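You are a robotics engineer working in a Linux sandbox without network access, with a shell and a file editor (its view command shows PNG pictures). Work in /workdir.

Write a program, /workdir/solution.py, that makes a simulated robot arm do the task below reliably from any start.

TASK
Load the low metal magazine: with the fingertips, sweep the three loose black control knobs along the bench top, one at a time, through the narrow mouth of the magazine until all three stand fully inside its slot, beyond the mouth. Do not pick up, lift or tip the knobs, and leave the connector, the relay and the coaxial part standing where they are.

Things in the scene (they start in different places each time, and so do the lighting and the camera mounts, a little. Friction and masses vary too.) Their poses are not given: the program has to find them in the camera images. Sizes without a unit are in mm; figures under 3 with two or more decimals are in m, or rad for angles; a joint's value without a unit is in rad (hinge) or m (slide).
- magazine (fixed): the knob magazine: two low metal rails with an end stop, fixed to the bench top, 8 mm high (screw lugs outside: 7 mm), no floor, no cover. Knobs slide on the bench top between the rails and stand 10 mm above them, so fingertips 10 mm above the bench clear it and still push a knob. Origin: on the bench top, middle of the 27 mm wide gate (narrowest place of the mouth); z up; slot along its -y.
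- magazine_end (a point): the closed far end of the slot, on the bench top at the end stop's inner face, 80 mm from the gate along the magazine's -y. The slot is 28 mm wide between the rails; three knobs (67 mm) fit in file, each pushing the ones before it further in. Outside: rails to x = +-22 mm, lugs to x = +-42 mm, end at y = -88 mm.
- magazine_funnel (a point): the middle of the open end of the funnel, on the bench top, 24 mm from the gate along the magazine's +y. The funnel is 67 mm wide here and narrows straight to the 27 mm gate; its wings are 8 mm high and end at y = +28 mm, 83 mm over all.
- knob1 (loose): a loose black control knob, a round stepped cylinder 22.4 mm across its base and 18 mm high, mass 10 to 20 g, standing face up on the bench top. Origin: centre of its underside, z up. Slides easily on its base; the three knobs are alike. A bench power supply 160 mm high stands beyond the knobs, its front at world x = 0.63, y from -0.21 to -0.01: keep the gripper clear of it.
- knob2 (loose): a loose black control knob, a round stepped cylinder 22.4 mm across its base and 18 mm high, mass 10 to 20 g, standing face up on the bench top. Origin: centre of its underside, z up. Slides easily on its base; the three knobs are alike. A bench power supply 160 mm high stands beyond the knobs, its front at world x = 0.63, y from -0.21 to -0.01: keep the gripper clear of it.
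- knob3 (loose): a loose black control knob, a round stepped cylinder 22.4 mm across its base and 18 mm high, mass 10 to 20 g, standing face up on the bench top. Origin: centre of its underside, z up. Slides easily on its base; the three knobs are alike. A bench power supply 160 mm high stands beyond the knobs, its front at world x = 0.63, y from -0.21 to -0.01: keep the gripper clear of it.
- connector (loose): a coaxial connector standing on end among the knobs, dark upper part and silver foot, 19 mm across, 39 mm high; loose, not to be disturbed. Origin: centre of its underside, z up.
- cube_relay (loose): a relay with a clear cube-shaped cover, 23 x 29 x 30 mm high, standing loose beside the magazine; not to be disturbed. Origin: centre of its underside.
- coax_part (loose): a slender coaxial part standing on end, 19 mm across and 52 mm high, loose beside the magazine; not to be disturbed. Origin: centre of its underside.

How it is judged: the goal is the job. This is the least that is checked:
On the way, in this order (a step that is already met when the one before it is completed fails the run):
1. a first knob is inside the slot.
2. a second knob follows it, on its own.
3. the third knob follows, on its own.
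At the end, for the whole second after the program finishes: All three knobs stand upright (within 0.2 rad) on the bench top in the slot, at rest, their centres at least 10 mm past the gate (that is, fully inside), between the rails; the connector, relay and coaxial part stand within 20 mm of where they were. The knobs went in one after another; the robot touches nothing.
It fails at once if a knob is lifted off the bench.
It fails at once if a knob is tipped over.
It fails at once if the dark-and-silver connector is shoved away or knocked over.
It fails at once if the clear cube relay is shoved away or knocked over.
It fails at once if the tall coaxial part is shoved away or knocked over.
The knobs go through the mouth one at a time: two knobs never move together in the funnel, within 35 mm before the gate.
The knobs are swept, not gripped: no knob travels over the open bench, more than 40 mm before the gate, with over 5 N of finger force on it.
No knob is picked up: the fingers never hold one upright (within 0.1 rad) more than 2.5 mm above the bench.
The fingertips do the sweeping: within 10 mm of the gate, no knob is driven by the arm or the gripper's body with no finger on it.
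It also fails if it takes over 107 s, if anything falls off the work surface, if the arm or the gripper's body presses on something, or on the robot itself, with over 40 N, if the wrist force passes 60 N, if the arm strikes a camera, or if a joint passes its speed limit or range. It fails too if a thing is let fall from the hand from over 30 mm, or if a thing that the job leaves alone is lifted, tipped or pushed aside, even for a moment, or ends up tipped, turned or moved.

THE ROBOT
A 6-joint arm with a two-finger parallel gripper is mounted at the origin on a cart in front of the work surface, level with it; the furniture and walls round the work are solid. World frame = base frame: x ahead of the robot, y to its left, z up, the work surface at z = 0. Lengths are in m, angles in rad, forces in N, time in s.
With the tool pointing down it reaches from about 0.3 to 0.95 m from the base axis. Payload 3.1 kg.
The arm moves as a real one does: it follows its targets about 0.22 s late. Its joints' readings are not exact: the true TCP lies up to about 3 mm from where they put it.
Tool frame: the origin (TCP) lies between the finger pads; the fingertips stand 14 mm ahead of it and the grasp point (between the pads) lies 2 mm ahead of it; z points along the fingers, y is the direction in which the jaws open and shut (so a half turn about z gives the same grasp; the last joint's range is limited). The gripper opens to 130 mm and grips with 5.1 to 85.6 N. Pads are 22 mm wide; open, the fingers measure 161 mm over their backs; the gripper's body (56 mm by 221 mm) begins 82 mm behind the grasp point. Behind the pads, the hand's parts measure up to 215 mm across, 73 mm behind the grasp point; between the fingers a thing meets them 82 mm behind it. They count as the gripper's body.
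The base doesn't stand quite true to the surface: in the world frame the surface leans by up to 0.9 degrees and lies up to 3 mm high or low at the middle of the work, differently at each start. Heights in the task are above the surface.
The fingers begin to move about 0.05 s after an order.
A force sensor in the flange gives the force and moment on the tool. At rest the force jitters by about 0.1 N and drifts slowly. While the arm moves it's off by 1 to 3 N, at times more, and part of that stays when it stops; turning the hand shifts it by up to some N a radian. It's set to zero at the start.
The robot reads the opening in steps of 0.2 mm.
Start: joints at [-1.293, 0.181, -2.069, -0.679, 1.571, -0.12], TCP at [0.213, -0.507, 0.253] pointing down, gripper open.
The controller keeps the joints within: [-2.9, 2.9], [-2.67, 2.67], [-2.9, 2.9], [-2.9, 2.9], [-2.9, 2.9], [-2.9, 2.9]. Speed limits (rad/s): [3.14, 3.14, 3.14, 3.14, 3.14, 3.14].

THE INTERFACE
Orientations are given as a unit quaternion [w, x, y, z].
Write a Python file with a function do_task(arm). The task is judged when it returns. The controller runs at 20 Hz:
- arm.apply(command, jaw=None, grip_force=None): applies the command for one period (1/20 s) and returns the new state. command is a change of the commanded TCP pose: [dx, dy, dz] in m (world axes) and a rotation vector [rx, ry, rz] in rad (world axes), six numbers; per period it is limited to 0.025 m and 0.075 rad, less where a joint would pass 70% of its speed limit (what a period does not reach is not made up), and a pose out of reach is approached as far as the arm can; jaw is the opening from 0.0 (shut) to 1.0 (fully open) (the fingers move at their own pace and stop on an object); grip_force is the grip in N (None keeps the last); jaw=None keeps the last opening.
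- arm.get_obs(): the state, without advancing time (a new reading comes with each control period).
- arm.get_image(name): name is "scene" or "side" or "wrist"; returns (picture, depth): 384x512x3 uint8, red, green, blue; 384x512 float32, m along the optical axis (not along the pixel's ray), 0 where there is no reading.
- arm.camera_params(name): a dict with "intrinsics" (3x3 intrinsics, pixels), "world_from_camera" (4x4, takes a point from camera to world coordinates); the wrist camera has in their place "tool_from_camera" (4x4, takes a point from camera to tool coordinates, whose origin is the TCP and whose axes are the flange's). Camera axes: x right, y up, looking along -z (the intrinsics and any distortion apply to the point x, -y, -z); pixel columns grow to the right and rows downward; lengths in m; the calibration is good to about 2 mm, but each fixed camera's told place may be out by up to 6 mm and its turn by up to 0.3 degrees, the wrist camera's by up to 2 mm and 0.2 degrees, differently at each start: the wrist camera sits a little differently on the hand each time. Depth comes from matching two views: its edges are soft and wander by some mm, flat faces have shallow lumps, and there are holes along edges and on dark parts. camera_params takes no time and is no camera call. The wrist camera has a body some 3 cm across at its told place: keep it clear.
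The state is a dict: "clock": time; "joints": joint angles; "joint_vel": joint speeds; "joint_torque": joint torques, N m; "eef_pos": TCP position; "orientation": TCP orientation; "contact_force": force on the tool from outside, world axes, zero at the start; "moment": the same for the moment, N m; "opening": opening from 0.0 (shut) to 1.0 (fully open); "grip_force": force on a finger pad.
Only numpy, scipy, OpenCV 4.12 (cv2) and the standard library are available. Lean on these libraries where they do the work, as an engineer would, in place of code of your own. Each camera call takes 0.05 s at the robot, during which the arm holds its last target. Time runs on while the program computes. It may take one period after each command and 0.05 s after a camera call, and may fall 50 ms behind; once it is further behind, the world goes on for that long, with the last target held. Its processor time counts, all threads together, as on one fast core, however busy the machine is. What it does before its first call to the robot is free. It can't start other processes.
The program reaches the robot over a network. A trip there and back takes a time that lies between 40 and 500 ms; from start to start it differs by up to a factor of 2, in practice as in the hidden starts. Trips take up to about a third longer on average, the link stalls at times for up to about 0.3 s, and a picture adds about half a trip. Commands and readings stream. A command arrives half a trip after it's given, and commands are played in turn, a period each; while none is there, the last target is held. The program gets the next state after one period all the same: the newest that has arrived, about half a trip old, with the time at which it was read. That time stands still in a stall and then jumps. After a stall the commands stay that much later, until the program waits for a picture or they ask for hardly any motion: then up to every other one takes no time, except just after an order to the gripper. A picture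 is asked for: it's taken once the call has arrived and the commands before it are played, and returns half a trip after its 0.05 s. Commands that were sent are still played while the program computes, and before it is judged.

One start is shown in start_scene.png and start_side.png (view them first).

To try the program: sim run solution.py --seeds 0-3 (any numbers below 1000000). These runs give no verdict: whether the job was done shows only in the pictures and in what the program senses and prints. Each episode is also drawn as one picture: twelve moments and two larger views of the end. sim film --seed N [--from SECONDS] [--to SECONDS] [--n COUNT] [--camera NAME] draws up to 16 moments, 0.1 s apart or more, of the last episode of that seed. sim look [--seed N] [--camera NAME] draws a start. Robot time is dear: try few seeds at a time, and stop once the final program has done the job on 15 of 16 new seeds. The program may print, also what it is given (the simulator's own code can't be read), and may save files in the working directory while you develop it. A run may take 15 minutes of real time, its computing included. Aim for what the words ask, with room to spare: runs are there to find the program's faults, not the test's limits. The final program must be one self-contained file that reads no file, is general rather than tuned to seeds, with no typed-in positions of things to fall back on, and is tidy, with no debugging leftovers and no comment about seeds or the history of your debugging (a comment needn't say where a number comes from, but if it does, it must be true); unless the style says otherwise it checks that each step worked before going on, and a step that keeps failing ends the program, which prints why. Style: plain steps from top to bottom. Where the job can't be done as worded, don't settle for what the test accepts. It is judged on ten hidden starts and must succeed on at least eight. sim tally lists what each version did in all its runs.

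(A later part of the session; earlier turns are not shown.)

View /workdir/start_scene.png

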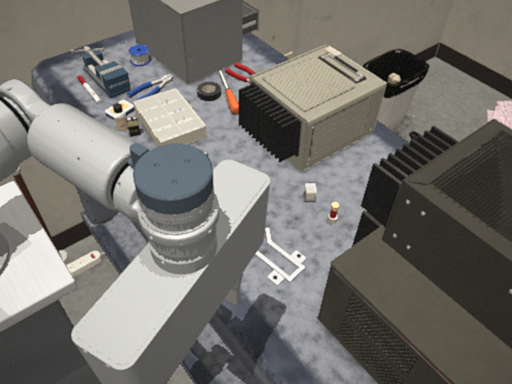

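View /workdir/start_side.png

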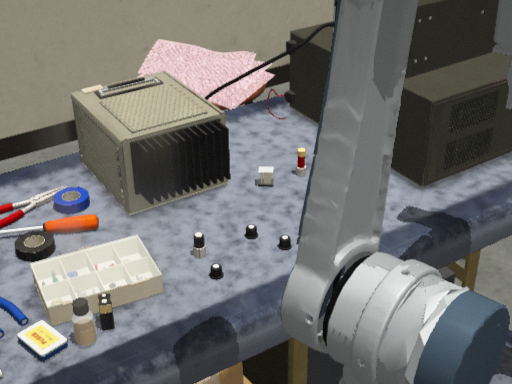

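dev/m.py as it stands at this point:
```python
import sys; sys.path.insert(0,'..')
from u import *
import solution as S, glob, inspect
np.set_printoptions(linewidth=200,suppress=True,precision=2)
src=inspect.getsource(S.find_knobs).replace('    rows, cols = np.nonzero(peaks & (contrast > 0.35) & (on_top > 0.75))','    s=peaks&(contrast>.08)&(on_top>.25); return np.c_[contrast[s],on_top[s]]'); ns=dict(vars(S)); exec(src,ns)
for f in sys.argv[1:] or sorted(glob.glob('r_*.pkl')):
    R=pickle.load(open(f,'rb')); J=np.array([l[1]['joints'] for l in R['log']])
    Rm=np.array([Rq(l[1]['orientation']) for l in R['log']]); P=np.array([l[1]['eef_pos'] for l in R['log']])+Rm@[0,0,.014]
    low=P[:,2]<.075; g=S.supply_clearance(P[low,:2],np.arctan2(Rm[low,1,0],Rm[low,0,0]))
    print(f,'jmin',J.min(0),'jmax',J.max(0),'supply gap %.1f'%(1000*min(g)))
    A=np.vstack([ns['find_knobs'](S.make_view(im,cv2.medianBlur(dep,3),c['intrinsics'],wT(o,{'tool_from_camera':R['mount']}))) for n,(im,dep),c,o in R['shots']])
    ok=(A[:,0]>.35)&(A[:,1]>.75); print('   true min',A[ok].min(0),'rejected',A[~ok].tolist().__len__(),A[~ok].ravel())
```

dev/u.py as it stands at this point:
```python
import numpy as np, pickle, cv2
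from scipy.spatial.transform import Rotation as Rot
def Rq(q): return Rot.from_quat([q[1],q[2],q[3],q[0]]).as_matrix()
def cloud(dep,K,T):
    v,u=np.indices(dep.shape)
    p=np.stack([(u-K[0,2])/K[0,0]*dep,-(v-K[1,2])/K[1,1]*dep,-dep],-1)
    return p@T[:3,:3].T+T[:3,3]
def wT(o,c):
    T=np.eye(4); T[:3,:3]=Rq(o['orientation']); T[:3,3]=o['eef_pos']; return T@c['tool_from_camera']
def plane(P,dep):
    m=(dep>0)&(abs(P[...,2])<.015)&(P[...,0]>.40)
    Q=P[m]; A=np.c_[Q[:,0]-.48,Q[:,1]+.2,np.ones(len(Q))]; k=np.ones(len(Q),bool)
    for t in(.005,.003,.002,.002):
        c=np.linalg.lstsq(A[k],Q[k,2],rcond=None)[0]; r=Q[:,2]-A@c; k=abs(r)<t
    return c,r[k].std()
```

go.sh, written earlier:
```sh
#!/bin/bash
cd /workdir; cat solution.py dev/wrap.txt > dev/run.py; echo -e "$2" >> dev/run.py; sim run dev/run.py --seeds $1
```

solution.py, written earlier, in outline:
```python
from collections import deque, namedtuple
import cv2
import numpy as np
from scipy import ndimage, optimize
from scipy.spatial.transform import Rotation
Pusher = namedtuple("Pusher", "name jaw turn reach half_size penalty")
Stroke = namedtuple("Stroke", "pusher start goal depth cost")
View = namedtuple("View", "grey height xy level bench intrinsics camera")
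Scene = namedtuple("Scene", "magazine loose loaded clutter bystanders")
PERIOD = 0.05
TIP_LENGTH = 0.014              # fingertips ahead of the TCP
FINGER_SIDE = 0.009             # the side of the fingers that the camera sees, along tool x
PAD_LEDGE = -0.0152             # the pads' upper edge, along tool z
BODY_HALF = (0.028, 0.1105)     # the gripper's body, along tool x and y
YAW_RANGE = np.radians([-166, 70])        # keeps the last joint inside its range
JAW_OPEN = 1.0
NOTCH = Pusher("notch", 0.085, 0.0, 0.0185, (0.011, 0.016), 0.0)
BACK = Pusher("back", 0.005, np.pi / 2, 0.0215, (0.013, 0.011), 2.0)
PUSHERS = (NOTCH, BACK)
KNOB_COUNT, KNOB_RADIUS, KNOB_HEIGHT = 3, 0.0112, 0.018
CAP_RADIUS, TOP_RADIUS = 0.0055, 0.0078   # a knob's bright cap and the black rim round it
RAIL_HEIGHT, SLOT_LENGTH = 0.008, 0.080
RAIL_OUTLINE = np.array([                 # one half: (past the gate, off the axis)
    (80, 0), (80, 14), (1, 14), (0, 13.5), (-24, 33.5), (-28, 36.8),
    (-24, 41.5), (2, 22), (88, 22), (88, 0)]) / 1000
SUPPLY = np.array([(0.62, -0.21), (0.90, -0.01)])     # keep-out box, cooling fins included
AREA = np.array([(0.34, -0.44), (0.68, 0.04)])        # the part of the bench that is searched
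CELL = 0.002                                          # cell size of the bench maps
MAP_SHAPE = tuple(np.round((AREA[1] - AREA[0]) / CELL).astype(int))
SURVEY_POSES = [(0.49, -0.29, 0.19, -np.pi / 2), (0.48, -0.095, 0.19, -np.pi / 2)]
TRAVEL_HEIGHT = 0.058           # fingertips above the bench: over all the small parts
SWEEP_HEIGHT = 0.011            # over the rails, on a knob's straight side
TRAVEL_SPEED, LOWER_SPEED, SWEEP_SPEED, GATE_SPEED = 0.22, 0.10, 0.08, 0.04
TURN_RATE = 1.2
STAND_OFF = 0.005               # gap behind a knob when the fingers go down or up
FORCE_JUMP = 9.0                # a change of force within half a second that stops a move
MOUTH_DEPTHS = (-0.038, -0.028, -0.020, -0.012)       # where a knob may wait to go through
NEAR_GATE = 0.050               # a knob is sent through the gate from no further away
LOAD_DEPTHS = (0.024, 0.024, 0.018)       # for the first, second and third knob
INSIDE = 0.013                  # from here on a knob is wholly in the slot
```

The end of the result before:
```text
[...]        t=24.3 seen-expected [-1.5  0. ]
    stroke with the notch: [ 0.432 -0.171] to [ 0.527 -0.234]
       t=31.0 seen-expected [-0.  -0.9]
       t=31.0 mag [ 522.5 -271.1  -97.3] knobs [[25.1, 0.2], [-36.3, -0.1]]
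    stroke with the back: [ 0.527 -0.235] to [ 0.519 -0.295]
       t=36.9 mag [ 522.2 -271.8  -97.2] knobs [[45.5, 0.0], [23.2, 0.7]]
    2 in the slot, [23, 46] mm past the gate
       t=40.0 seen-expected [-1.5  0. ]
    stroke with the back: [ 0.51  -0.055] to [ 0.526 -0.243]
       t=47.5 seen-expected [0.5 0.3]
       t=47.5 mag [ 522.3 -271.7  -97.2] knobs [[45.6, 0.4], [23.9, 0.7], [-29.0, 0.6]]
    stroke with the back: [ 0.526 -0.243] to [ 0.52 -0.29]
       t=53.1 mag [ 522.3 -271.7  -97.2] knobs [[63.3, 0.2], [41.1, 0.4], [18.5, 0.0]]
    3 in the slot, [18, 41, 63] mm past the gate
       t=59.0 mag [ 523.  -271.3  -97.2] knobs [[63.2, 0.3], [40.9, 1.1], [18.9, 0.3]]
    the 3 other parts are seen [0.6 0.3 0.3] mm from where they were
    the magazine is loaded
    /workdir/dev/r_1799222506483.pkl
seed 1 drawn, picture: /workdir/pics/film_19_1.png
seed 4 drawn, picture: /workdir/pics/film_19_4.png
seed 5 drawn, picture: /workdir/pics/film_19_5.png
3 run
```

```bash
cd /workdir/dev; python3 m.py r_1799222505064.pkl r_1799222511978.pkl r_1799222506483.pkl; python3 - <<'E'
import sys; sys.path.insert(0,'..')
from u import *
import solution as S
R=pickle.load(open('r_1799222511978.pkl','rb')); sh=R['shots']; rows=[]
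for pair in(sh[:2],sh[-2:]):
    vs=[S.make_view(im,cv2.medianBlur(dep,3),c['intrinsics'],wT(o,{'tool_from_camera':R['mount']})) for n,(im,dep),c,o in pair]
    print([(np.array(S.find_bystanders([v]))*1000).round(1).tolist() for v in vs],[p[3]['eef_pos'].round(4) for p in pair]); rows.append(np.hstack([p[1][0] for p in pair]))
cv2.imwrite('c.png',np.vstack(rows)[...,::-1])
E
python3 plot.py r_1799222511978.pkl;cp a.png a0.png; python3 plot.py r_1799222506483.pkl; python3 -c "
import cv2,numpy as np; cv2.imwrite('a.png',np.vstack([cv2.imread('a0.png')[:750],cv2.imread('a.png')[:750]]))"
```

View /workdir/dev/c.png

View /workdir/dev/a.png

```text
r_1799222505064.pkl jmin [-1.29  0.16 -2.63 -1.75  1.56 -0.14] jmax [-0.19  0.71 -2.07 -0.68  1.58  1.24] supply gap 15.1
   true min [0.72 1.  ] rejected 8 [0.28 0.34 0.36 0.33 0.29 0.41 0.26 0.36 0.29 0.34 0.58 0.25 0.28 0.43 0.27 0.35]
r_1799222511978.pkl jmin [-1.29  0.16 -2.63 -1.75  1.56 -1.37] jmax [-0.19  0.73 -2.07 -0.68  1.58  1.31] supply gap 13.5
   true min [0.77 1.  ] rejected 3 [0.41 0.33 0.22 0.44 0.22 0.42]
r_1799222506483.pkl jmin [-1.29  0.16 -2.6  -1.73  1.56 -0.78] jmax [-0.19  0.72 -2.07 -0.68  1.57  1.24] supply gap 24.0
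   true min [0.79 0.97] rejected 5 [0.26 0.38 0.22 0.34 0.27 0.28 0.64 0.64 0.27 0.42]
[[[631.5, -264.5], [645.9, -347.6]], [[527.2, -33.2]]] [array([ 0.4906, -0.2912,  0.2067]), array([ 0.4805, -0.0948,  0.204 ])]
[[[631.0, -264.6], [645.9, -348.6]], [[527.1, -33.1]]] [array([ 0.49  , -0.2901,  0.204 ]), array([ 0.4799, -0.0954,  0.204 ])]
13
13
```

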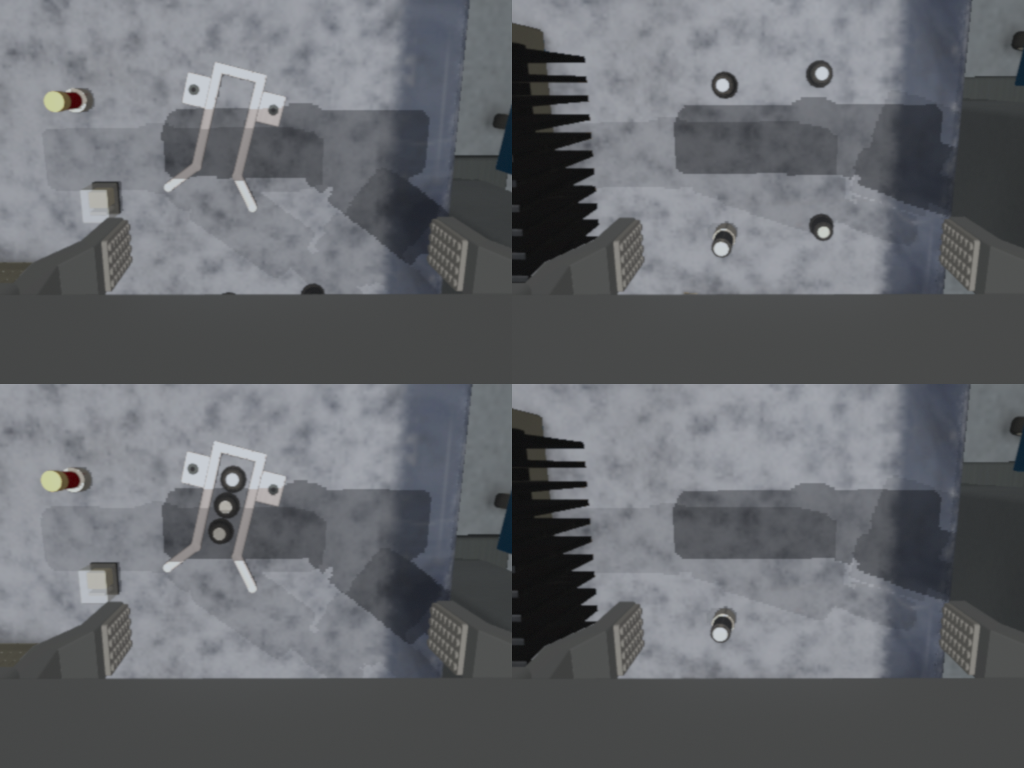

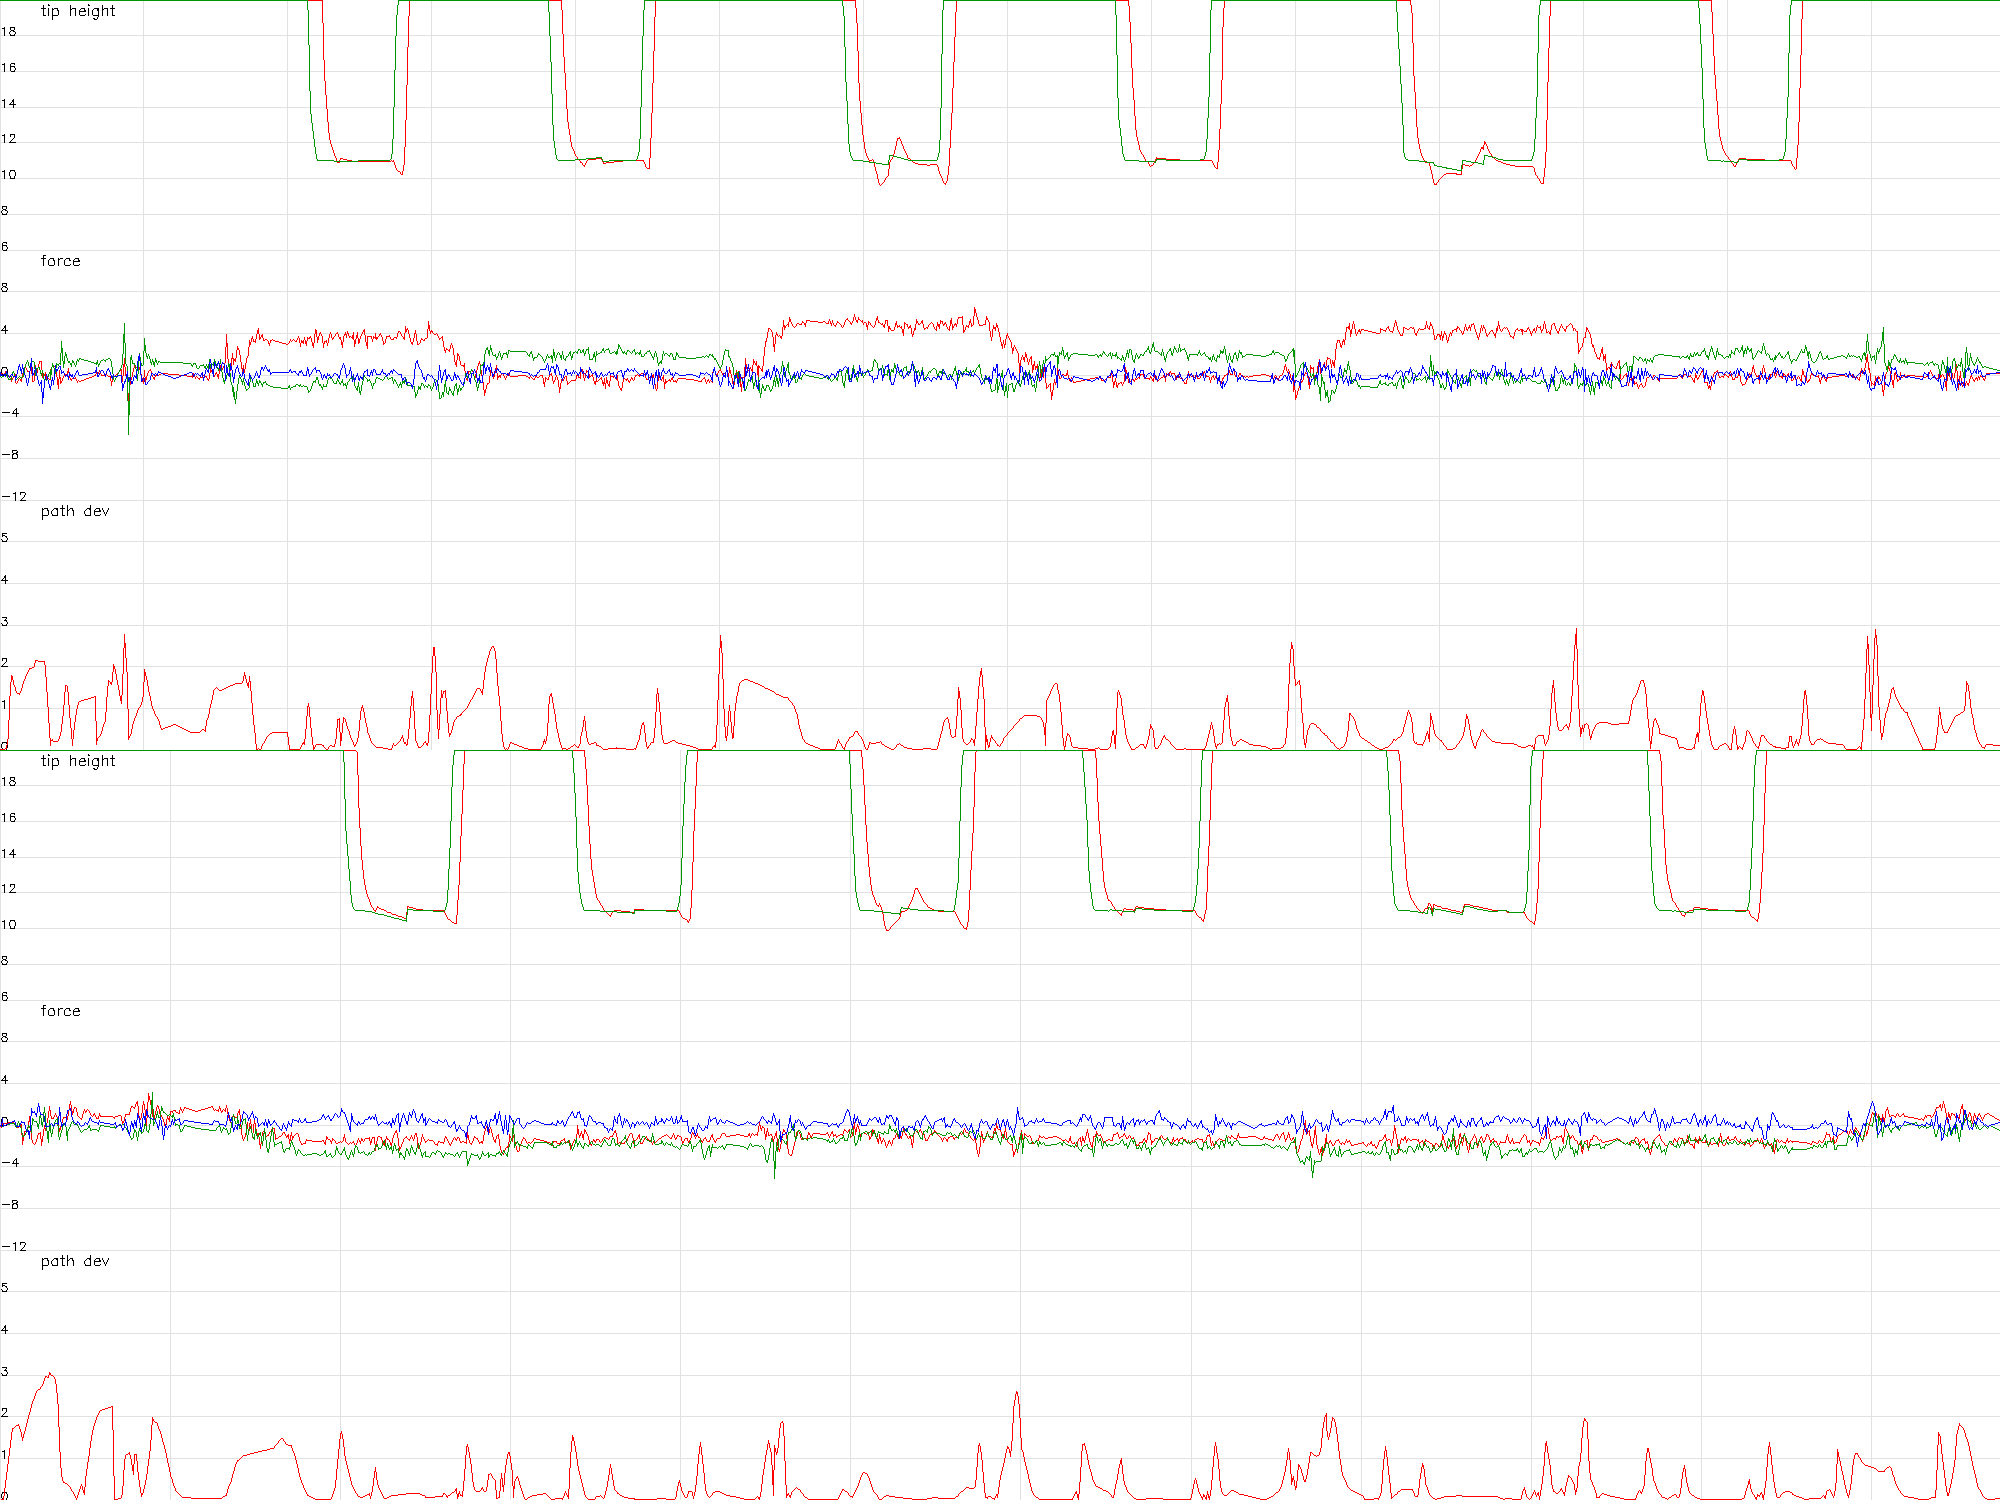

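```bash
cd /workdir/dev; cat > inj.txt <<'E'
PUSHERS=(NOTCH,)
_sw=sweep; _n=[0]; _mv=Hand.move
def sweep(hand,st):
    _n[0]+=1
    if _n[0]==1: st=st._replace(goal=to_world(st.goal,-1.81,0.008,0.007)); print('   inject: off axis')
    if st.depth==LOAD_DEPTHS[2] and _n[0]<100: _n[0]=100; st=st._replace(goal=to_world(st.goal,-1.81,-0.010)); print('   inject: short')
    _sw(hand,st)
def move(s,p,v,guarded=True):
    _mv(s,p,v,guarded)
    if v==GATE_SPEED and _n[0]>=100: print('   pressed:'); fit_magazine(s.look(),np.array([.485,-.3005,-1.812]))
Hand.move=move
E
./go.sh 2 "$(cat inj.txt)"; cat ../solution.py; awk 'length>100{print FILENAME": "FNR}' ../solution.py
```

```text
seed 2: ran (74.68 s, 2.12 s of it while the program computed)
  peaks (forces smoothed over 0.04 s; joint_speed as a share of its limit): {'wrist_N': 2.12, 'joint_speed': 0.49}
  printed:
       mount [-0.56 -0.35  0.5 ]
       t=6.1 mag [ 484.5 -301.6 -103.7] knobs []
       t=9.0 seen-expected [-1.   0.5]
    stroke with the notch: [ 0.446 -0.152] to [ 0.491 -0.274]
       inject: off axis
       t=16.1 seen-expected [ 4.9 -9.1]
       t=16.1 mag [ 485.2 -300.4 -103.9] knobs [[-19.0, 6.4]]
       t=18.7 seen-expected [ 1.5 -0.5]
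    stroke with the notch: [ 0.498 -0.284] to [ 0.488 -0.289]
       t=24.2 seen-expected [-0.6  0.8]
       t=24.2 mag [ 485.2 -300.7 -103.9] knobs [[-12.8, -0.8]]
    stroke with the notch: [ 0.488 -0.288] to [ 0.479 -0.324]
       t=29.4 mag [ 485.  -300.9 -103.9] knobs [[23.7, 0.2]]
    1 in the slot, [24] mm past the gate
       t=32.3 seen-expected [1. 0.]
    stroke with the notch: [ 0.508 -0.156] to [ 0.49  -0.166]
       t=38.1 seen-expected [-1.2  0.6]
    stroke with the notch: [ 0.489 -0.165] to [ 0.492 -0.273]
       t=45.1 seen-expected [ 0.1 -0. ]
       t=45.1 mag [ 485.3 -300.4 -103.9] knobs [[23.8, -0.1], [-27.7, 0.1]]
    stroke with the notch: [ 0.492 -0.273] to [ 0.48  -0.324]
       t=50.7 mag [ 484.9 -300.9 -103.7] knobs [[45.3, 0.4], [23.3, 0.1]]
    2 in the slot, [23, 45] mm past the gate
       t=54.0 seen-expected [2. 1.]
    attempt 1 failed: there is no clear route to the magazine
       t=60.4 mag [ 484.5 -301.6 -103.8] knobs [[45.6, 0.4], [23.6, 0.2]]
       t=63.6 seen-expected [2. 1.]
    attempt 2 failed: there is no clear route to the magazine
       t=70.0 mag [ 484.6 -301.6 -103.9] knobs [[45.6, 0.4], [23.5, 0.1]]
       t=73.2 seen-expected [2. 1.]
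    attempt 3 failed: there is no clear route to the magazine
    giving up
    /workdir/dev/r_1799222594718.pkl
seed 2 drawn, picture: /workdir/pics/film_20_2.png
1 run
"""Sweep three knobs, one at a time, along the bench into the knob magazine.

The hand points straight down and moves each knob in a few straight strokes: perhaps
one round an obstacle, one to the funnel and one through the gate. Before each stroke
the wrist camera measures the knob, and the stroke is aimed and checked for clearance.

A stroke uses the fingertips in one of two ways, whichever keeps the gripper's long body
away from the power supply:
- NOTCH: jaws a little apart, pushing along tool x. The two fingertips' edges centre the
  knob without gripping it. The body lies across the stroke.
- BACK: jaws shut, pushing along tool y with the flat back of a fingertip. The body lies
  along the stroke.

A hand pose is (x, y, z, yaw) of the point between the fingertips, yaw being the direction
of tool x. A magazine pose is (x, y, heading) of the gate, heading into the slot.
Units are m, rad, N and s.
"""
from collections import deque, namedtuple

import cv2
import numpy as np
from scipy import ndimage, optimize
from scipy.spatial.transform import Rotation

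# turn: yaw less the stroke's heading; reach: from between the fingertips to the knob's centre;
# half_size: of both fingertips, along and across the stroke; penalty: added to a stroke's cost.
Pusher = namedtuple("Pusher", "name jaw turn reach half_size penalty")
# depth: the goal's distance past the gate if it lies on the slot's axis, else NaN.
Stroke = namedtuple("Stroke", "pusher start goal depth cost")
View = namedtuple("View", "grey height xy level bench intrinsics camera")
Scene = namedtuple("Scene", "magazine loose loaded clutter bystanders")

# The hand
PERIOD = 0.05
TIP_LENGTH = 0.014              # fingertips ahead of the TCP
FINGER_SIDE = 0.009             # the side of the fingers that the camera sees, along tool x
PAD_LEDGE = -0.0152             # the pads' upper edge, along tool z
BODY_HALF = (0.028, 0.1105)     # the gripper's body, along tool x and y
YAW_RANGE = np.radians([-166, 70])        # keeps the last joint inside its range
JAW_OPEN = 1.0
NOTCH = Pusher("notch", 0.085, 0.0, 0.0185, (0.011, 0.016), 0.0)
BACK = Pusher("back", 0.005, np.pi / 2, 0.0215, (0.013, 0.011), 2.0)
PUSHERS = (NOTCH, BACK)

# The things
KNOB_COUNT, KNOB_RADIUS, KNOB_HEIGHT = 3, 0.0112, 0.018
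CAP_RADIUS, TOP_RADIUS = 0.0055, 0.0078   # a knob's bright cap and the black rim round it
RAIL_HEIGHT, SLOT_LENGTH = 0.008, 0.080
RAIL_OUTLINE = np.array([                 # one half: (past the gate, off the axis)
    (80, 0), (80, 14), (1, 14), (0, 13.5), (-24, 33.5), (-28, 36.8),
    (-24, 41.5), (2, 22), (88, 22), (88, 0)]) / 1000
SUPPLY = np.array([(0.62, -0.21), (0.90, -0.01)])     # keep-out box, cooling fins included
AREA = np.array([(0.34, -0.44), (0.68, 0.04)])        # the part of the bench that is searched
CELL = 0.002                                          # cell size of the bench maps
MAP_SHAPE = tuple(np.round((AREA[1] - AREA[0]) / CELL).astype(int))

# The moves
SURVEY_POSES = [(0.49, -0.29, 0.19, -np.pi / 2), (0.48, -0.095, 0.19, -np.pi / 2)]
TRAVEL_HEIGHT = 0.058           # fingertips above the bench: over all the small parts
SWEEP_HEIGHT = 0.011            # over the rails, on a knob's straight side
TRAVEL_SPEED, LOWER_SPEED, SWEEP_SPEED, GATE_SPEED = 0.22, 0.10, 0.08, 0.04
TURN_RATE = 1.2
STAND_OFF = 0.005               # gap behind a knob when the fingers go down or up
FORCE_JUMP = 9.0                # a change of force within half a second that stops a move

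# The plan; depths are distances past the gate
MOUTH_DEPTHS = (-0.038, -0.028, -0.020, -0.012)       # where a knob may wait to go through
NEAR_GATE = 0.050               # a knob is sent through the gate from no further away
LOAD_DEPTHS = (0.024, 0.024, 0.018)       # for the first, second and third knob
INSIDE = 0.013                  # from here on a knob is wholly in the slot
GOOD_CLEARANCE, LEAST_CLEARANCE = 0.015, 0.005
STROKE_SECONDS = 6.0            # what a stroke takes besides the push itself
MAX_STROKES, ATTEMPTS = 6, 3
LAST_SURVEY_BY = 97.0           # any later, the closing survey would overrun the time allowed


class StepFailed(Exception):
    """A step did not have the effect it should have had."""


# ---------------------------------------------------------------- geometry

def direction(heading):
    return np.stack([np.cos(heading), np.sin(heading)], axis=-1)


def to_world(xy, heading, along, across=0.0):
    """The point `along` ahead of xy and `across` to its left."""
    return (xy + direction(heading) * np.expand_dims(along, -1)
            + direction(heading + np.pi / 2) * np.expand_dims(across, -1))


def to_magazine(magazine, xy):
    """Distance past the gate and distance off the slot's axis."""
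    offset = xy - magazine[:2]
    return offset @ direction(magazine[2]), offset @ direction(magazine[2] + np.pi / 2)


def on_axis(magazine, depth):
    return to_world(magazine[:2], magazine[2], depth)


def heading_of(vector):
    return np.arctan2(vector[..., 1], vector[..., 0])


def bench_z(bench, xy):
    return xy @ bench[:2] + bench[2]


def in_area(xy):
    return np.all((xy > AREA[0]) & (xy < AREA[1]), axis=-1)


def cell_of(xy):
    index = np.clip(((xy - AREA[0]) / CELL).astype(int), 0, np.array(MAP_SHAPE) - 1)
    return index[..., 0], index[..., 1]


def cell_centres():
    return AREA[0] + (np.moveaxis(np.indices(MAP_SHAPE), 0, -1) + 0.5) * CELL


def occupancy(xy):
    grid = np.zeros(MAP_SHAPE, bool)
    grid[cell_of(xy)] = True
    return grid


def tool_rotation(obs):
    return Rotation.from_quat(np.roll(obs["orientation"], -1))


# ---------------------------------------------------------------- the hand

class Hand:
    """Moves the fingertips along smooth paths and takes wrist pictures at rest."""

    def __init__(self, arm):
        self.arm = arm
        params = arm.camera_params("wrist")
        self.intrinsics = np.array(params["intrinsics"])
        self.mount = np.array(params["tool_from_camera"])
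        self.mount_checked = False
        self.jaw = JAW_OPEN
        self.benches = []       # (where the hand was, the bench plane seen there), newest first
        self.adopt(arm.get_obs())

    def adopt(self, obs):
        """Take the measured pose as the commanded one; the arm must be at rest."""
        self.tcp, self.rotation = np.array(obs["eef_pos"]), tool_rotation(obs)
        self.pose = np.r_[self.tcp + self.rotation.apply([0, 0, TIP_LENGTH]),
                          heading_of(self.rotation.apply([1, 0, 0]))]

    def above(self, xy, height, yaw):
        """The pose with the fingertips `height` above the bench as it was seen nearest to xy."""
        _, bench = min(self.benches, key=lambda seen: round(np.linalg.norm(seen[0] - xy), 2))
        return np.r_[xy, bench_z(bench, xy) + height, yaw]

    def move(self, poses, speed, guarded=True):
        """Go through the poses with rounded corners; if guarded, stop on a jump in force."""
        poses = np.vstack([self.pose, poses])
        steps = np.diff(poses, axis=0)
        durations = np.maximum(np.linalg.norm(steps[:, :3], axis=1) / speed,
                               np.abs(steps[:, 3]) / TURN_RATE)
        times = np.r_[0, np.cumsum(durations + 1e-6)]
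        window = np.hanning(14)[1:-1]
        lead = (len(window) - 2) * PERIOD
        ticks = np.arange(-lead, times[-1] + lead + 2 * PERIOD, PERIOD)
        path = np.column_stack([
            np.convolve(np.interp(ticks, times, column), window / window.sum(), "valid")
            for column in poses.T])

        forces = deque(maxlen=round(0.5 / PERIOD))
        for pose in path:
            rotation = Rotation.from_euler("xz", [np.pi, pose[3]])
            tcp = pose[:3] + [0, 0, TIP_LENGTH]
            turn = (rotation * self.rotation.inv()).as_rotvec()
            obs = self.arm.apply(np.r_[tcp - self.tcp, turn], jaw=self.jaw)
            self.pose, self.tcp, self.rotation = pose, tcp, rotation
            forces.append(np.array(obs["contact_force"]))
            if guarded and np.linalg.norm(forces[-1] - forces[0]) > FORCE_JUMP:
                raise StepFailed("the hand ran into something")

    def hold(self):
        """Stay put for one period; returns the new state."""
        return self.arm.apply(np.zeros(6), jaw=self.jaw)

    def look(self):
        """Wait until the arm stands still, then take a wrist picture."""
        for _ in range(4):
            recent = [self.hold()["eef_pos"] for _ in range(9)]
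            while np.ptp(recent[-4:], axis=0).max() > 0.0003 and len(recent) < 30:
                recent.append(self.hold()["eef_pos"])
            picture, depth = self.arm.get_image("wrist")
            obs = self.hold()
            if np.linalg.norm(obs["eef_pos"] - recent[-1]) < 0.001:
                break
        else:
            raise StepFailed("the arm does not come to rest")
        self.adopt(obs)

        depth = cv2.medianBlur(depth, 3)
        if not self.mount_checked:
            self.mount[:3, 3] -= mount_error(back_project(depth, self.intrinsics, self.mount))
            self.mount_checked = True
        tool = np.eye(4)
        tool[:3, :3], tool[:3, 3] = self.rotation.as_matrix(), self.tcp
        view = make_view(picture, depth, self.intrinsics, tool @ self.mount)
        self.benches.insert(0, (self.pose[:2], view.bench))
        return view


# ---------------------------------------------------------------- seeing

def back_project(depth, intrinsics, camera):
    rows, cols = np.indices(depth.shape)
    rays = np.stack([(cols - intrinsics[0, 2]) / intrinsics[0, 0],
                     (intrinsics[1, 2] - rows) / intrinsics[1, 1],
                     -np.ones(depth.shape)], axis=-1)
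    return (rays * depth[..., None]) @ camera[:3, :3].T + camera[:3, 3]


def mount_error(points):
    """How far the camera misplaces the fingertips, from its points in tool axes."""
    x, y, z = points.reshape(-1, 3).T
    face = (np.abs(z + 0.003) < 0.009) & (np.abs(x - FINGER_SIDE) < 0.005)
    left, right = y[face & (y < 0)], y[face & (y > 0)]
    if min(len(left), len(right)) < 50:
        raise StepFailed("the wrist camera does not see both fingertips")
    middle = (left.mean() + right.mean()) / 2
    pad = np.percentile(np.abs(y[face] - middle), 5)
    ledge = ((np.abs(x) < 0.006) & (np.abs(np.abs(y - middle) - pad - 0.002) < 0.0008)
             & (np.abs(z - PAD_LEDGE) < 0.005))
    if ledge.sum() < 50:
        raise StepFailed("the wrist camera does not see the finger pads")
    return np.array([np.median(x[face]) - FINGER_SIDE, middle, np.median(z[ledge]) - PAD_LEDGE])


def make_view(picture, depth, intrinsics, camera):
    """Fit the bench plane and give every pixel its height above it (NaN if unknown)."""
    points = back_project(depth, intrinsics, camera)
    sample = points[::4, ::4].reshape(-1, 3)
    sample = sample[in_area(sample[:, :2]) & (np.abs(sample[:, 2]) < 0.015)]
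    if len(sample) < 500:
        raise StepFailed("the bench top is not in view")
    design = np.c_[sample[:, :2], np.ones(len(sample))]
    bench = np.array([0, 0, np.median(sample[:, 2])])
    for tolerance in (0.003, 0.002, 0.0015, 0.0015, 0.0015):
        on_bench = np.abs(design @ bench - sample[:, 2]) < tolerance
        bench = np.linalg.lstsq(design[on_bench], sample[on_bench, 2], rcond=None)[0]

    height = np.where(depth > 0, points[..., 2] - bench_z(bench, points[..., :2]), np.nan)
    level = cv2.morphologyEx(depth, cv2.MORPH_GRADIENT, np.ones((3, 3))) < 0.005
    grey = cv2.cvtColor(picture, cv2.COLOR_RGB2GRAY)
    return View(grey, height.astype(np.float32), points[..., :2], level, bench, intrinsics, camera)


def raised_points(view, low, high):
    """Where the top faces between two heights are, without the smear at depth edges."""
    mask = view.level & (view.height > low) & (view.height < high)
    xy = view.xy[ndimage.binary_opening(mask, np.ones((3, 3)))]
    return xy[in_area(xy)]


def find_knobs(view):
    """Centres of the upright knobs: bright caps in black rims, at a knob's height."""
    step = 0.0005
    size = np.round((AREA[1] - AREA[0]) / step).astype(int)
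    corners = np.array([(0, 0), (1, 0), (1, 1), (0, 1)]) * size
    xy = AREA[0] + corners * step
    tops = np.c_[xy, bench_z(view.bench, xy) + KNOB_HEIGHT]
    seen = ((tops - view.camera[:3, 3]) @ view.camera[:3, :3] * [1, -1, -1]) @ view.intrinsics.T
    warp = cv2.getPerspectiveTransform(np.float32(seen[:, :2] / seen[:, 2:]), np.float32(corners))
    shade = cv2.warpPerspective(np.log(view.grey + np.float32(10)), warp, size,
                                borderMode=cv2.BORDER_REPLICATE)
    height = cv2.warpPerspective(view.height, warp, size, flags=cv2.INTER_NEAREST)

    reach = int(TOP_RADIUS / step)
    radius = np.hypot(*np.mgrid[-reach:reach + 1, -reach:reach + 1]) * step
    cap, rim = radius < CAP_RADIUS, (radius >= CAP_RADIUS) & (radius < TOP_RADIUS)
    contrast = cv2.filter2D(shade, -1, cap / cap.sum() - rim / rim.sum())
    on_top = cv2.filter2D(np.float32(np.abs(height - KNOB_HEIGHT) < 0.0025), -1, cap / cap.sum())
    peaks = contrast == cv2.dilate(contrast, np.ones(radius.shape))
    rows, cols = np.nonzero(peaks & (contrast > 0.35) & (on_top > 0.75))
    return distinct(AREA[0] + np.c_[cols, rows] * step)


def distinct(centres):
    """Drop second sightings of the same knob."""
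    kept = []
    for centre in centres:
        if all(np.linalg.norm(centre - other) > KNOB_RADIUS for other in kept):
            kept.append(centre)
    return kept


def nearest_knob(view, expected, tolerance):
    for knob in find_knobs(view):
        if np.linalg.norm(knob - expected) < tolerance:
            return knob
    raise StepFailed(f"no upright knob within {tolerance * 1000:.0f} mm of {expected.round(3)}")


def rail_models():
    """Functions of (past the gate, off the axis), made from the magazine's outline.

    The first two are 1 on the rails and 0 on the bench, with sharp and with soft edges;
    the third is the distance to the rails.
    """
    step, origin = 0.00025, 440
    image = np.zeros((2 * origin, 2 * origin), np.float32)
    for side in (1, -1):
        outline = np.round(RAIL_OUTLINE[:, ::-1] * [side, 1] / step) + origin
        cv2.fillPoly(image, [np.int32(outline)], 1)

    def sampler(table):
        return lambda along, across: ndimage.map_coordinates(
            table, [along / step + origin, across / step + origin], order=1, mode="nearest")
    return (sampler(cv2.GaussianBlur(image, (0, 0), 0.001 / step)),
            sampler(cv2.GaussianBlur(image, (0, 0), 0.004 / step)),
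            sampler(ndimage.distance_transform_edt(image == 0) * step))


RAILS, RAILS_BLURRED, RAIL_DISTANCE = rail_models()


def search_magazine(view):
    """Rough pose of the magazine: slide its outline over the bench at every heading."""
    seen = np.float32(occupancy(raised_points(view, RAIL_HEIGHT - 0.002, RAIL_HEIGHT + 0.002)))
    offsets = np.moveaxis(np.mgrid[-50:51, -50:51], 0, -1) * CELL
    best_score, best = -np.inf, None
    for heading in np.radians(np.arange(-180, 180, 6)):
        local = to_magazine(np.array([0, 0, heading]), offsets)
        score = cv2.filter2D(seen, -1, RAILS(*local) - RAILS_BLURRED(*local),
                             borderType=cv2.BORDER_CONSTANT)
        if score.max() > best_score:
            cell = np.array(np.unravel_index(score.argmax(), MAP_SHAPE))
            best_score, best = score.max(), np.r_[AREA[0] + (cell + 0.5) * CELL, heading]
    return best


def fit_magazine(view, guess):
    """Exact pose of the magazine: match its outline to the measured heights."""
    near_taller = cv2.dilate(np.uint8(view.height > RAIL_HEIGHT + 0.005), np.ones((11, 11)))
    usable = (near_taller == 0) & np.isfinite(view.height)
    xy, raised = view.xy[usable][::3], np.clip(view.height[usable][::3] / RAIL_HEIGHT, 0, 1)
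    near = RAILS_BLURRED(*to_magazine(guess, xy)) > 0.05
    xy, raised = xy[near], raised[near]
    if len(xy) < 500:
        raise StepFailed("the magazine is not in view")
    pose = guess
    for model in (RAILS_BLURRED, RAILS):
        fit = optimize.least_squares(lambda p: model(*to_magazine(p, xy)) - raised, pose,
                                     x_scale=[0.001, 0.001, 0.02], ftol=1e-5)
        pose = fit.x
    if np.std(fit.fun) > 0.25:
        raise StepFailed("the magazine's outline does not match the picture")
    return pose


def is_loaded(magazine, knob):
    along, across = to_magazine(magazine, knob)
    return INSIDE < along < SLOT_LENGTH and abs(across) < 0.006


def find_bystanders(views):
    """Centres of the small parts that stand taller than the knobs."""
    tops = occupancy(np.vstack([raised_points(view, 0.026, 0.060) for view in views]))
    labels, count = ndimage.label(tops, np.ones((3, 3)))
    blobs = [cell_centres()[labels == label] for label in range(1, count + 1)]
    return [blob.mean(axis=0) for blob in blobs
            if len(blob) > 15 and np.ptp(blob, axis=0).max() < 0.045]


# ---------------------------------------------------------------- planning

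def supply_clearance(tips, yaw):
    """Gap between the gripper's body and the power supply, by separating axes."""
    offset, half = tips - SUPPLY.mean(axis=0), np.ptp(SUPPLY, axis=0) / 2
    axes = direction(yaw), direction(yaw + np.pi / 2)
    body = np.abs(axes[0]) * BODY_HALF[0] + np.abs(axes[1]) * BODY_HALF[1]
    gaps = [np.max(np.abs(offset) - half - body, axis=-1)]
    gaps += [np.abs(np.sum(offset * axis, axis=-1)) - np.abs(axis) @ half - extent
             for axis, extent in zip(axes, BODY_HALF)]
    return np.max(gaps, axis=0)


def distance_map(scene):
    """For each cell, the distance to the nearest clutter or loose knob of the scene."""
    # Clutter is seen by its top faces, which are a little narrower than its feet.
    maps = [ndimage.distance_transform_edt(~scene.clutter) * CELL - 0.002]
    maps += [np.linalg.norm(cell_centres() - knob, axis=-1) - KNOB_RADIUS for knob in scene.loose]
    return np.min(maps, axis=0)


def stroke_cost(distances, magazine, pusher, start, goal):
    """Seconds for strokes from start to goal plus penalties for tight gaps; inf if unsafe."""
    start, goal = np.broadcast_arrays(start, goal)
    heading, length = heading_of(goal - start), np.linalg.norm(goal - start, axis=-1)
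    yaw = heading + pusher.turn
    knob = np.linspace(start, goal, 25)
    tips = to_world(np.linspace(to_world(start, heading, -STAND_OFF), goal, 25),
                    heading, -pusher.reach)

    gaps = [distances[cell_of(knob)] - KNOB_RADIUS, supply_clearance(tips, yaw)]
    gaps += [distances[cell_of(to_world(tips, heading, along * pusher.half_size[0],
                                        across * pusher.half_size[1]))]
             for along in (-1, 0, 1) for across in (-1, 0, 1)]
    gap = np.min(gaps, axis=(0, 1))
    rail_gap = RAIL_DISTANCE(*to_magazine(magazine, knob)).min(axis=0) - KNOB_RADIUS

    cost = (STROKE_SECONDS + length / SWEEP_SPEED + pusher.penalty
            + 2000 * np.maximum(0, GOOD_CLEARANCE - gap)
            + 300 * np.maximum(0, 0.012 - rail_gap) + 6000 * np.maximum(0, 0.0012 - rail_gap))
    through_gate = to_magazine(magazine, goal)[0] > 0
    safe = ((gap > LEAST_CLEARANCE) & (rail_gap > -0.001) & (length > 0.004)
            & (yaw > YAW_RANGE[0]) & (yaw < YAW_RANGE[1])
            & (~through_gate | (np.linalg.norm(start - magazine[:2], axis=-1) < NEAR_GATE)))
    return np.where(safe, cost, np.inf)


def plan_route(scene, knob):
    """The cost and the first stroke of the best route into the slot.

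    The route is: to a free corner, to the mouth, through the gate; the first or the
    first two strokes may be left out. `scene` must not list the knob itself.
    """
    magazine, distances = scene.magazine, distance_map(scene)

    def costs(start, goal):
        return np.array([stroke_cost(distances, magazine, pusher, start, goal)
                         for pusher in PUSHERS])

    depths = np.r_[LOAD_DEPTHS[len(scene.loaded)], MOUTH_DEPTHS]
    end, mouths = np.split(on_axis(magazine, depths), [1])
    headings, lengths = np.meshgrid(np.radians(np.arange(-160, 0, 7)),
                                    [0.02, 0.03, 0.04, 0.055, 0.07, 0.09, 0.12, 0.16])
    corners = to_world(knob, headings.ravel(), lengths.ravel())
    corners = corners[to_magazine(magazine, corners)[0] < 0]
    from_mouths = costs(mouths, end).min(axis=0)
    from_corners = (costs(corners[:, None], mouths).min(axis=0) + from_mouths).min(axis=1)

    goals = np.vstack([end, mouths, corners])
    first = costs(knob, goals)
    total = first + np.r_[0, from_mouths, from_corners]
    pusher, goal = np.unravel_index(total.argmin(), total.shape)
    depth = depths[goal] if goal < len(depths) else np.nan
    return total.min(), Stroke(PUSHERS[pusher], knob, goals[goal], depth, first[pusher, goal])


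def without(scene, knob):
    return scene._replace(loose=[other for other in scene.loose if other is not knob])


def aim(scene, stroke, knob):
    """The stroke redrawn from where the knob really is, or None if that makes it a bad one."""
    if np.isnan(stroke.depth):
        goal = stroke.goal + knob - stroke.start
    else:
        goal = on_axis(scene.magazine, stroke.depth)
    cost = stroke_cost(distance_map(scene), scene.magazine, stroke.pusher, knob, goal)
    if cost > stroke.cost + STROKE_SECONDS:
        return None
    return stroke._replace(start=knob, goal=goal, cost=cost)


# ---------------------------------------------------------------- the steps

def travel(hand, pose):
    """Carry the raised hand to a pose, turning where its body cannot reach the supply."""
    detour = np.array([hand.pose, pose])
    detour[:, 0] = np.minimum(detour[:, 0], SUPPLY[0, 0] - np.hypot(*BODY_HALF) - GOOD_CLEARANCE)
    hand.move([*detour, pose], TRAVEL_SPEED, guarded=False)


def survey(hand):
    """Look the bench over from above: magazine, knobs and everything in the way."""
    views = []
    for pose in SURVEY_POSES:
        travel(hand, pose)
        hand.jaw = JAW_OPEN     # open fingers are out of the camera's way
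        views.append(hand.look())
    magazine = fit_magazine(views[0], search_magazine(views[0]))
    knobs = distinct([knob for view in views for knob in find_knobs(view)])
    if len(knobs) != KNOB_COUNT:
        raise StepFailed(f"{len(knobs)} upright knobs in view instead of {KNOB_COUNT}")

    xy = np.vstack([raised_points(view, 0.005, 0.12) for view in views])
    along, across = to_magazine(magazine, xy)
    known = (along > -0.033) & (along < 0.093) & (np.abs(across) < 0.047)
    for knob in knobs:
        known |= np.linalg.norm(xy - knob, axis=1) < KNOB_RADIUS + 0.005
    return Scene(magazine,
                 loose=[knob for knob in knobs if not is_loaded(magazine, knob)],
                 loaded=[knob for knob in knobs if is_loaded(magazine, knob)],
                 clutter=occupancy(xy[~known]), bystanders=find_bystanders(views))


def pose_behind(hand, stroke, xy, gap, height):
    """The hand pose `gap` behind a knob standing at xy on this stroke."""
    heading = heading_of(stroke.goal - stroke.start)
    tips = to_world(xy, heading, -stroke.pusher.reach - gap)
    return hand.above(tips, height, heading + stroke.pusher.turn)


def sweep(hand, stroke):
    """Lower the fingertips behind the knob, push it to the goal, draw back and rise."""
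    try:
        hand.move([pose_behind(hand, stroke, stroke.start, STAND_OFF, SWEEP_HEIGHT)], LOWER_SPEED)
        hand.move([pose_behind(hand, stroke, stroke.goal, 0, SWEEP_HEIGHT)],
                  GATE_SPEED if stroke.depth > 0 else SWEEP_SPEED)
    finally:
        z, yaw = hand.pose[2:]
        behind = to_world(hand.pose[:2], yaw - stroke.pusher.turn, -STAND_OFF)
        hand.move([np.r_[behind, z, yaw]], TRAVEL_SPEED, guarded=False)
        hand.move([hand.above(behind, TRAVEL_HEIGHT, yaw)], TRAVEL_SPEED, guarded=False)


def check_slot(hand, magazine, count):
    """Make sure that `count` knobs stand upright in the slot; returns where they are."""
    view = hand.look()
    magazine = fit_magazine(view, magazine)
    loaded = [knob for knob in find_knobs(view) if is_loaded(magazine, knob)]
    if len(loaded) != count:
        raise StepFailed(f"{len(loaded)} knobs stand in the slot instead of {count}")
    depths = sorted(round(1000 * to_magazine(magazine, knob)[0]) for knob in loaded)
    print(f"{count} in the slot, {depths} mm past the gate")
    return loaded


def load_one_knob(hand, scene):
    """Sweep the easiest knob into the slot; returns the scene as it is afterwards."""
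    knob = min(scene.loose, key=lambda knob: plan_route(without(scene, knob), knob)[0])
    scene = without(scene, knob)
    for _ in range(MAX_STROKES):
        # Plan from where the knob should be, and hover over the start of the first stroke.
        cost, stroke = plan_route(scene, knob)
        if np.isinf(cost):
            raise StepFailed("there is no clear route to the magazine")
        hand.jaw = stroke.pusher.jaw
        travel(hand, pose_behind(hand, stroke, knob, STAND_OFF, TRAVEL_HEIGHT))

        # Look: this checks the stroke before and aims the next one.
        view = hand.look()
        knob = nearest_knob(view, knob, 0.015)
        if stroke.depth > 0:
            scene = scene._replace(magazine=fit_magazine(view, scene.magazine))
        stroke = aim(scene, stroke, knob)
        if stroke is None:
            continue

        print(f"stroke with the {stroke.pusher.name}: {knob.round(3)} to {stroke.goal.round(3)}")
        sweep(hand, stroke)
        knob = stroke.goal
        if stroke.depth > 0:
            return scene._replace(loaded=check_slot(hand, scene.magazine, len(scene.loaded) + 1))
    raise StepFailed(f"the knob is not in the slot after {MAX_STROKES} tries at a stroke")


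def report_bystanders(before, after):
    shifts = [min((np.linalg.norm(now - then) for now in after.bystanders), default=np.inf)
              for then in before.bystanders]
    print(f"the {len(shifts)} other parts are seen {np.round(1000 * np.array(shifts), 1)} mm "
          "from where they were")


def do_task(arm):
    hand = Hand(arm)
    first_scene = None
    for attempt in range(1, ATTEMPTS + 1):
        try:
            # 1. Find the magazine, the knobs and the parts that must stay put.
            scene = survey(hand)
            first_scene = first_scene or scene

            # 2. Sweep the knobs in, one after another.
            while scene.loose:
                scene = load_one_knob(hand, scene)

            # 3. Look the result over from above.
            if arm.get_obs()["clock"] < LAST_SURVEY_BY:
                scene = survey(hand)
                if scene.loose:
                    raise StepFailed("a knob is still outside the slot")
                report_bystanders(first_scene, scene)
            print("the magazine is loaded")
            return
        except StepFailed as reason:
            print(f"attempt {attempt} failed: {reason}")
    print("giving up")
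```

```bash
cd /workdir; sed -i 's/np.arange(-160, 0, 7)/np.arange(-165, 0, 6)/' solution.py; cd dev; sed -i '/inject: off axis/d' inj.txt; ./go.sh 2 "$(cat inj.txt)" | tail -28; python3 m.py $(ls r_*.pkl|tail -1)
```

```text
       t=41.9 mag [ 484.9 -300.9 -103.9] knobs [[45.3, 0.5], [23.3, 0.2]]
    2 in the slot, [23, 45] mm past the gate
       t=45.3 seen-expected [2.  0.5]
    stroke with the notch: [ 0.529 -0.045] to [ 0.49  -0.055]
       t=51.5 seen-expected [-1.4  0.9]
    stroke with the notch: [ 0.489 -0.054] to [ 0.492 -0.273]
       t=59.2 seen-expected [0.6 0.2]
       t=59.2 mag [ 485.2 -300.4 -103.9] knobs [[45.8, 0.3], [23.3, -0.1], [-28.4, 0.5]]
    stroke with the notch: [ 0.493 -0.273] to [ 0.481 -0.318]
       inject: short
       pressed:
       t=62.8 mag [ 484.9 -300.6 -103.8] knobs [[52.4, 0.0], [29.8, -0.3], [7.7, -0.1]]
       t=65.4 mag [ 485.1 -300.8 -103.8] knobs [[52.3, -0.1], [30.1, 0.1], [7.9, 0.3]]
    attempt 1 failed: 2 knobs stand in the slot instead of 3
       t=70.5 mag [ 484.5 -301.5 -103.7] knobs [[52.3, 0.4], [30.3, 0.2], [8.2, -0.0]]
       t=73.8 seen-expected [0.5 1. ]
       t=73.8 mag [ 485.  -300.8 -103.8] knobs [[52.2, -0.0], [30.0, 0.2], [7.9, -0.1]]
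    stroke with the notch: [ 0.483 -0.308] to [ 0.481 -0.318]
       pressed:
       t=76.8 mag [ 485.  -300.6 -103.9] knobs [[62.7, 0.1], [40.2, -0.3], [18.0, -0.2]]
       t=79.3 mag [ 484.9 -300.7 -103.7] knobs [[63.1, 0.0], [40.5, -0.3], [18.3, -0.1]]
    3 in the slot, [18, 41, 63] mm past the gate
       t=84.5 mag [ 484.8 -301.6 -103.9] knobs [[63.1, 0.4], [40.7, -0.5], [18.5, -0.3]]
    the 3 other parts are seen [0.8 0.7 0.5] mm from where they were
    the magazine is loaded
    /workdir/dev/r_1799222663452.pkl
seed 2 drawn, picture: /workdir/pics/film_21_2.png
1 run
r_1799222663452.pkl jmin [-1.29  0.16 -2.56 -1.67  1.56 -0.12] jmax [-0.19  0.71 -2.07 -0.68  1.58  2.69] supply gap 12.7
   true min [0.91 1.  ] rejected 6 [0.24 0.31 0.79 0.68 0.18 0.27 0.45 0.42 0.24 0.26 0.24 0.28]
```

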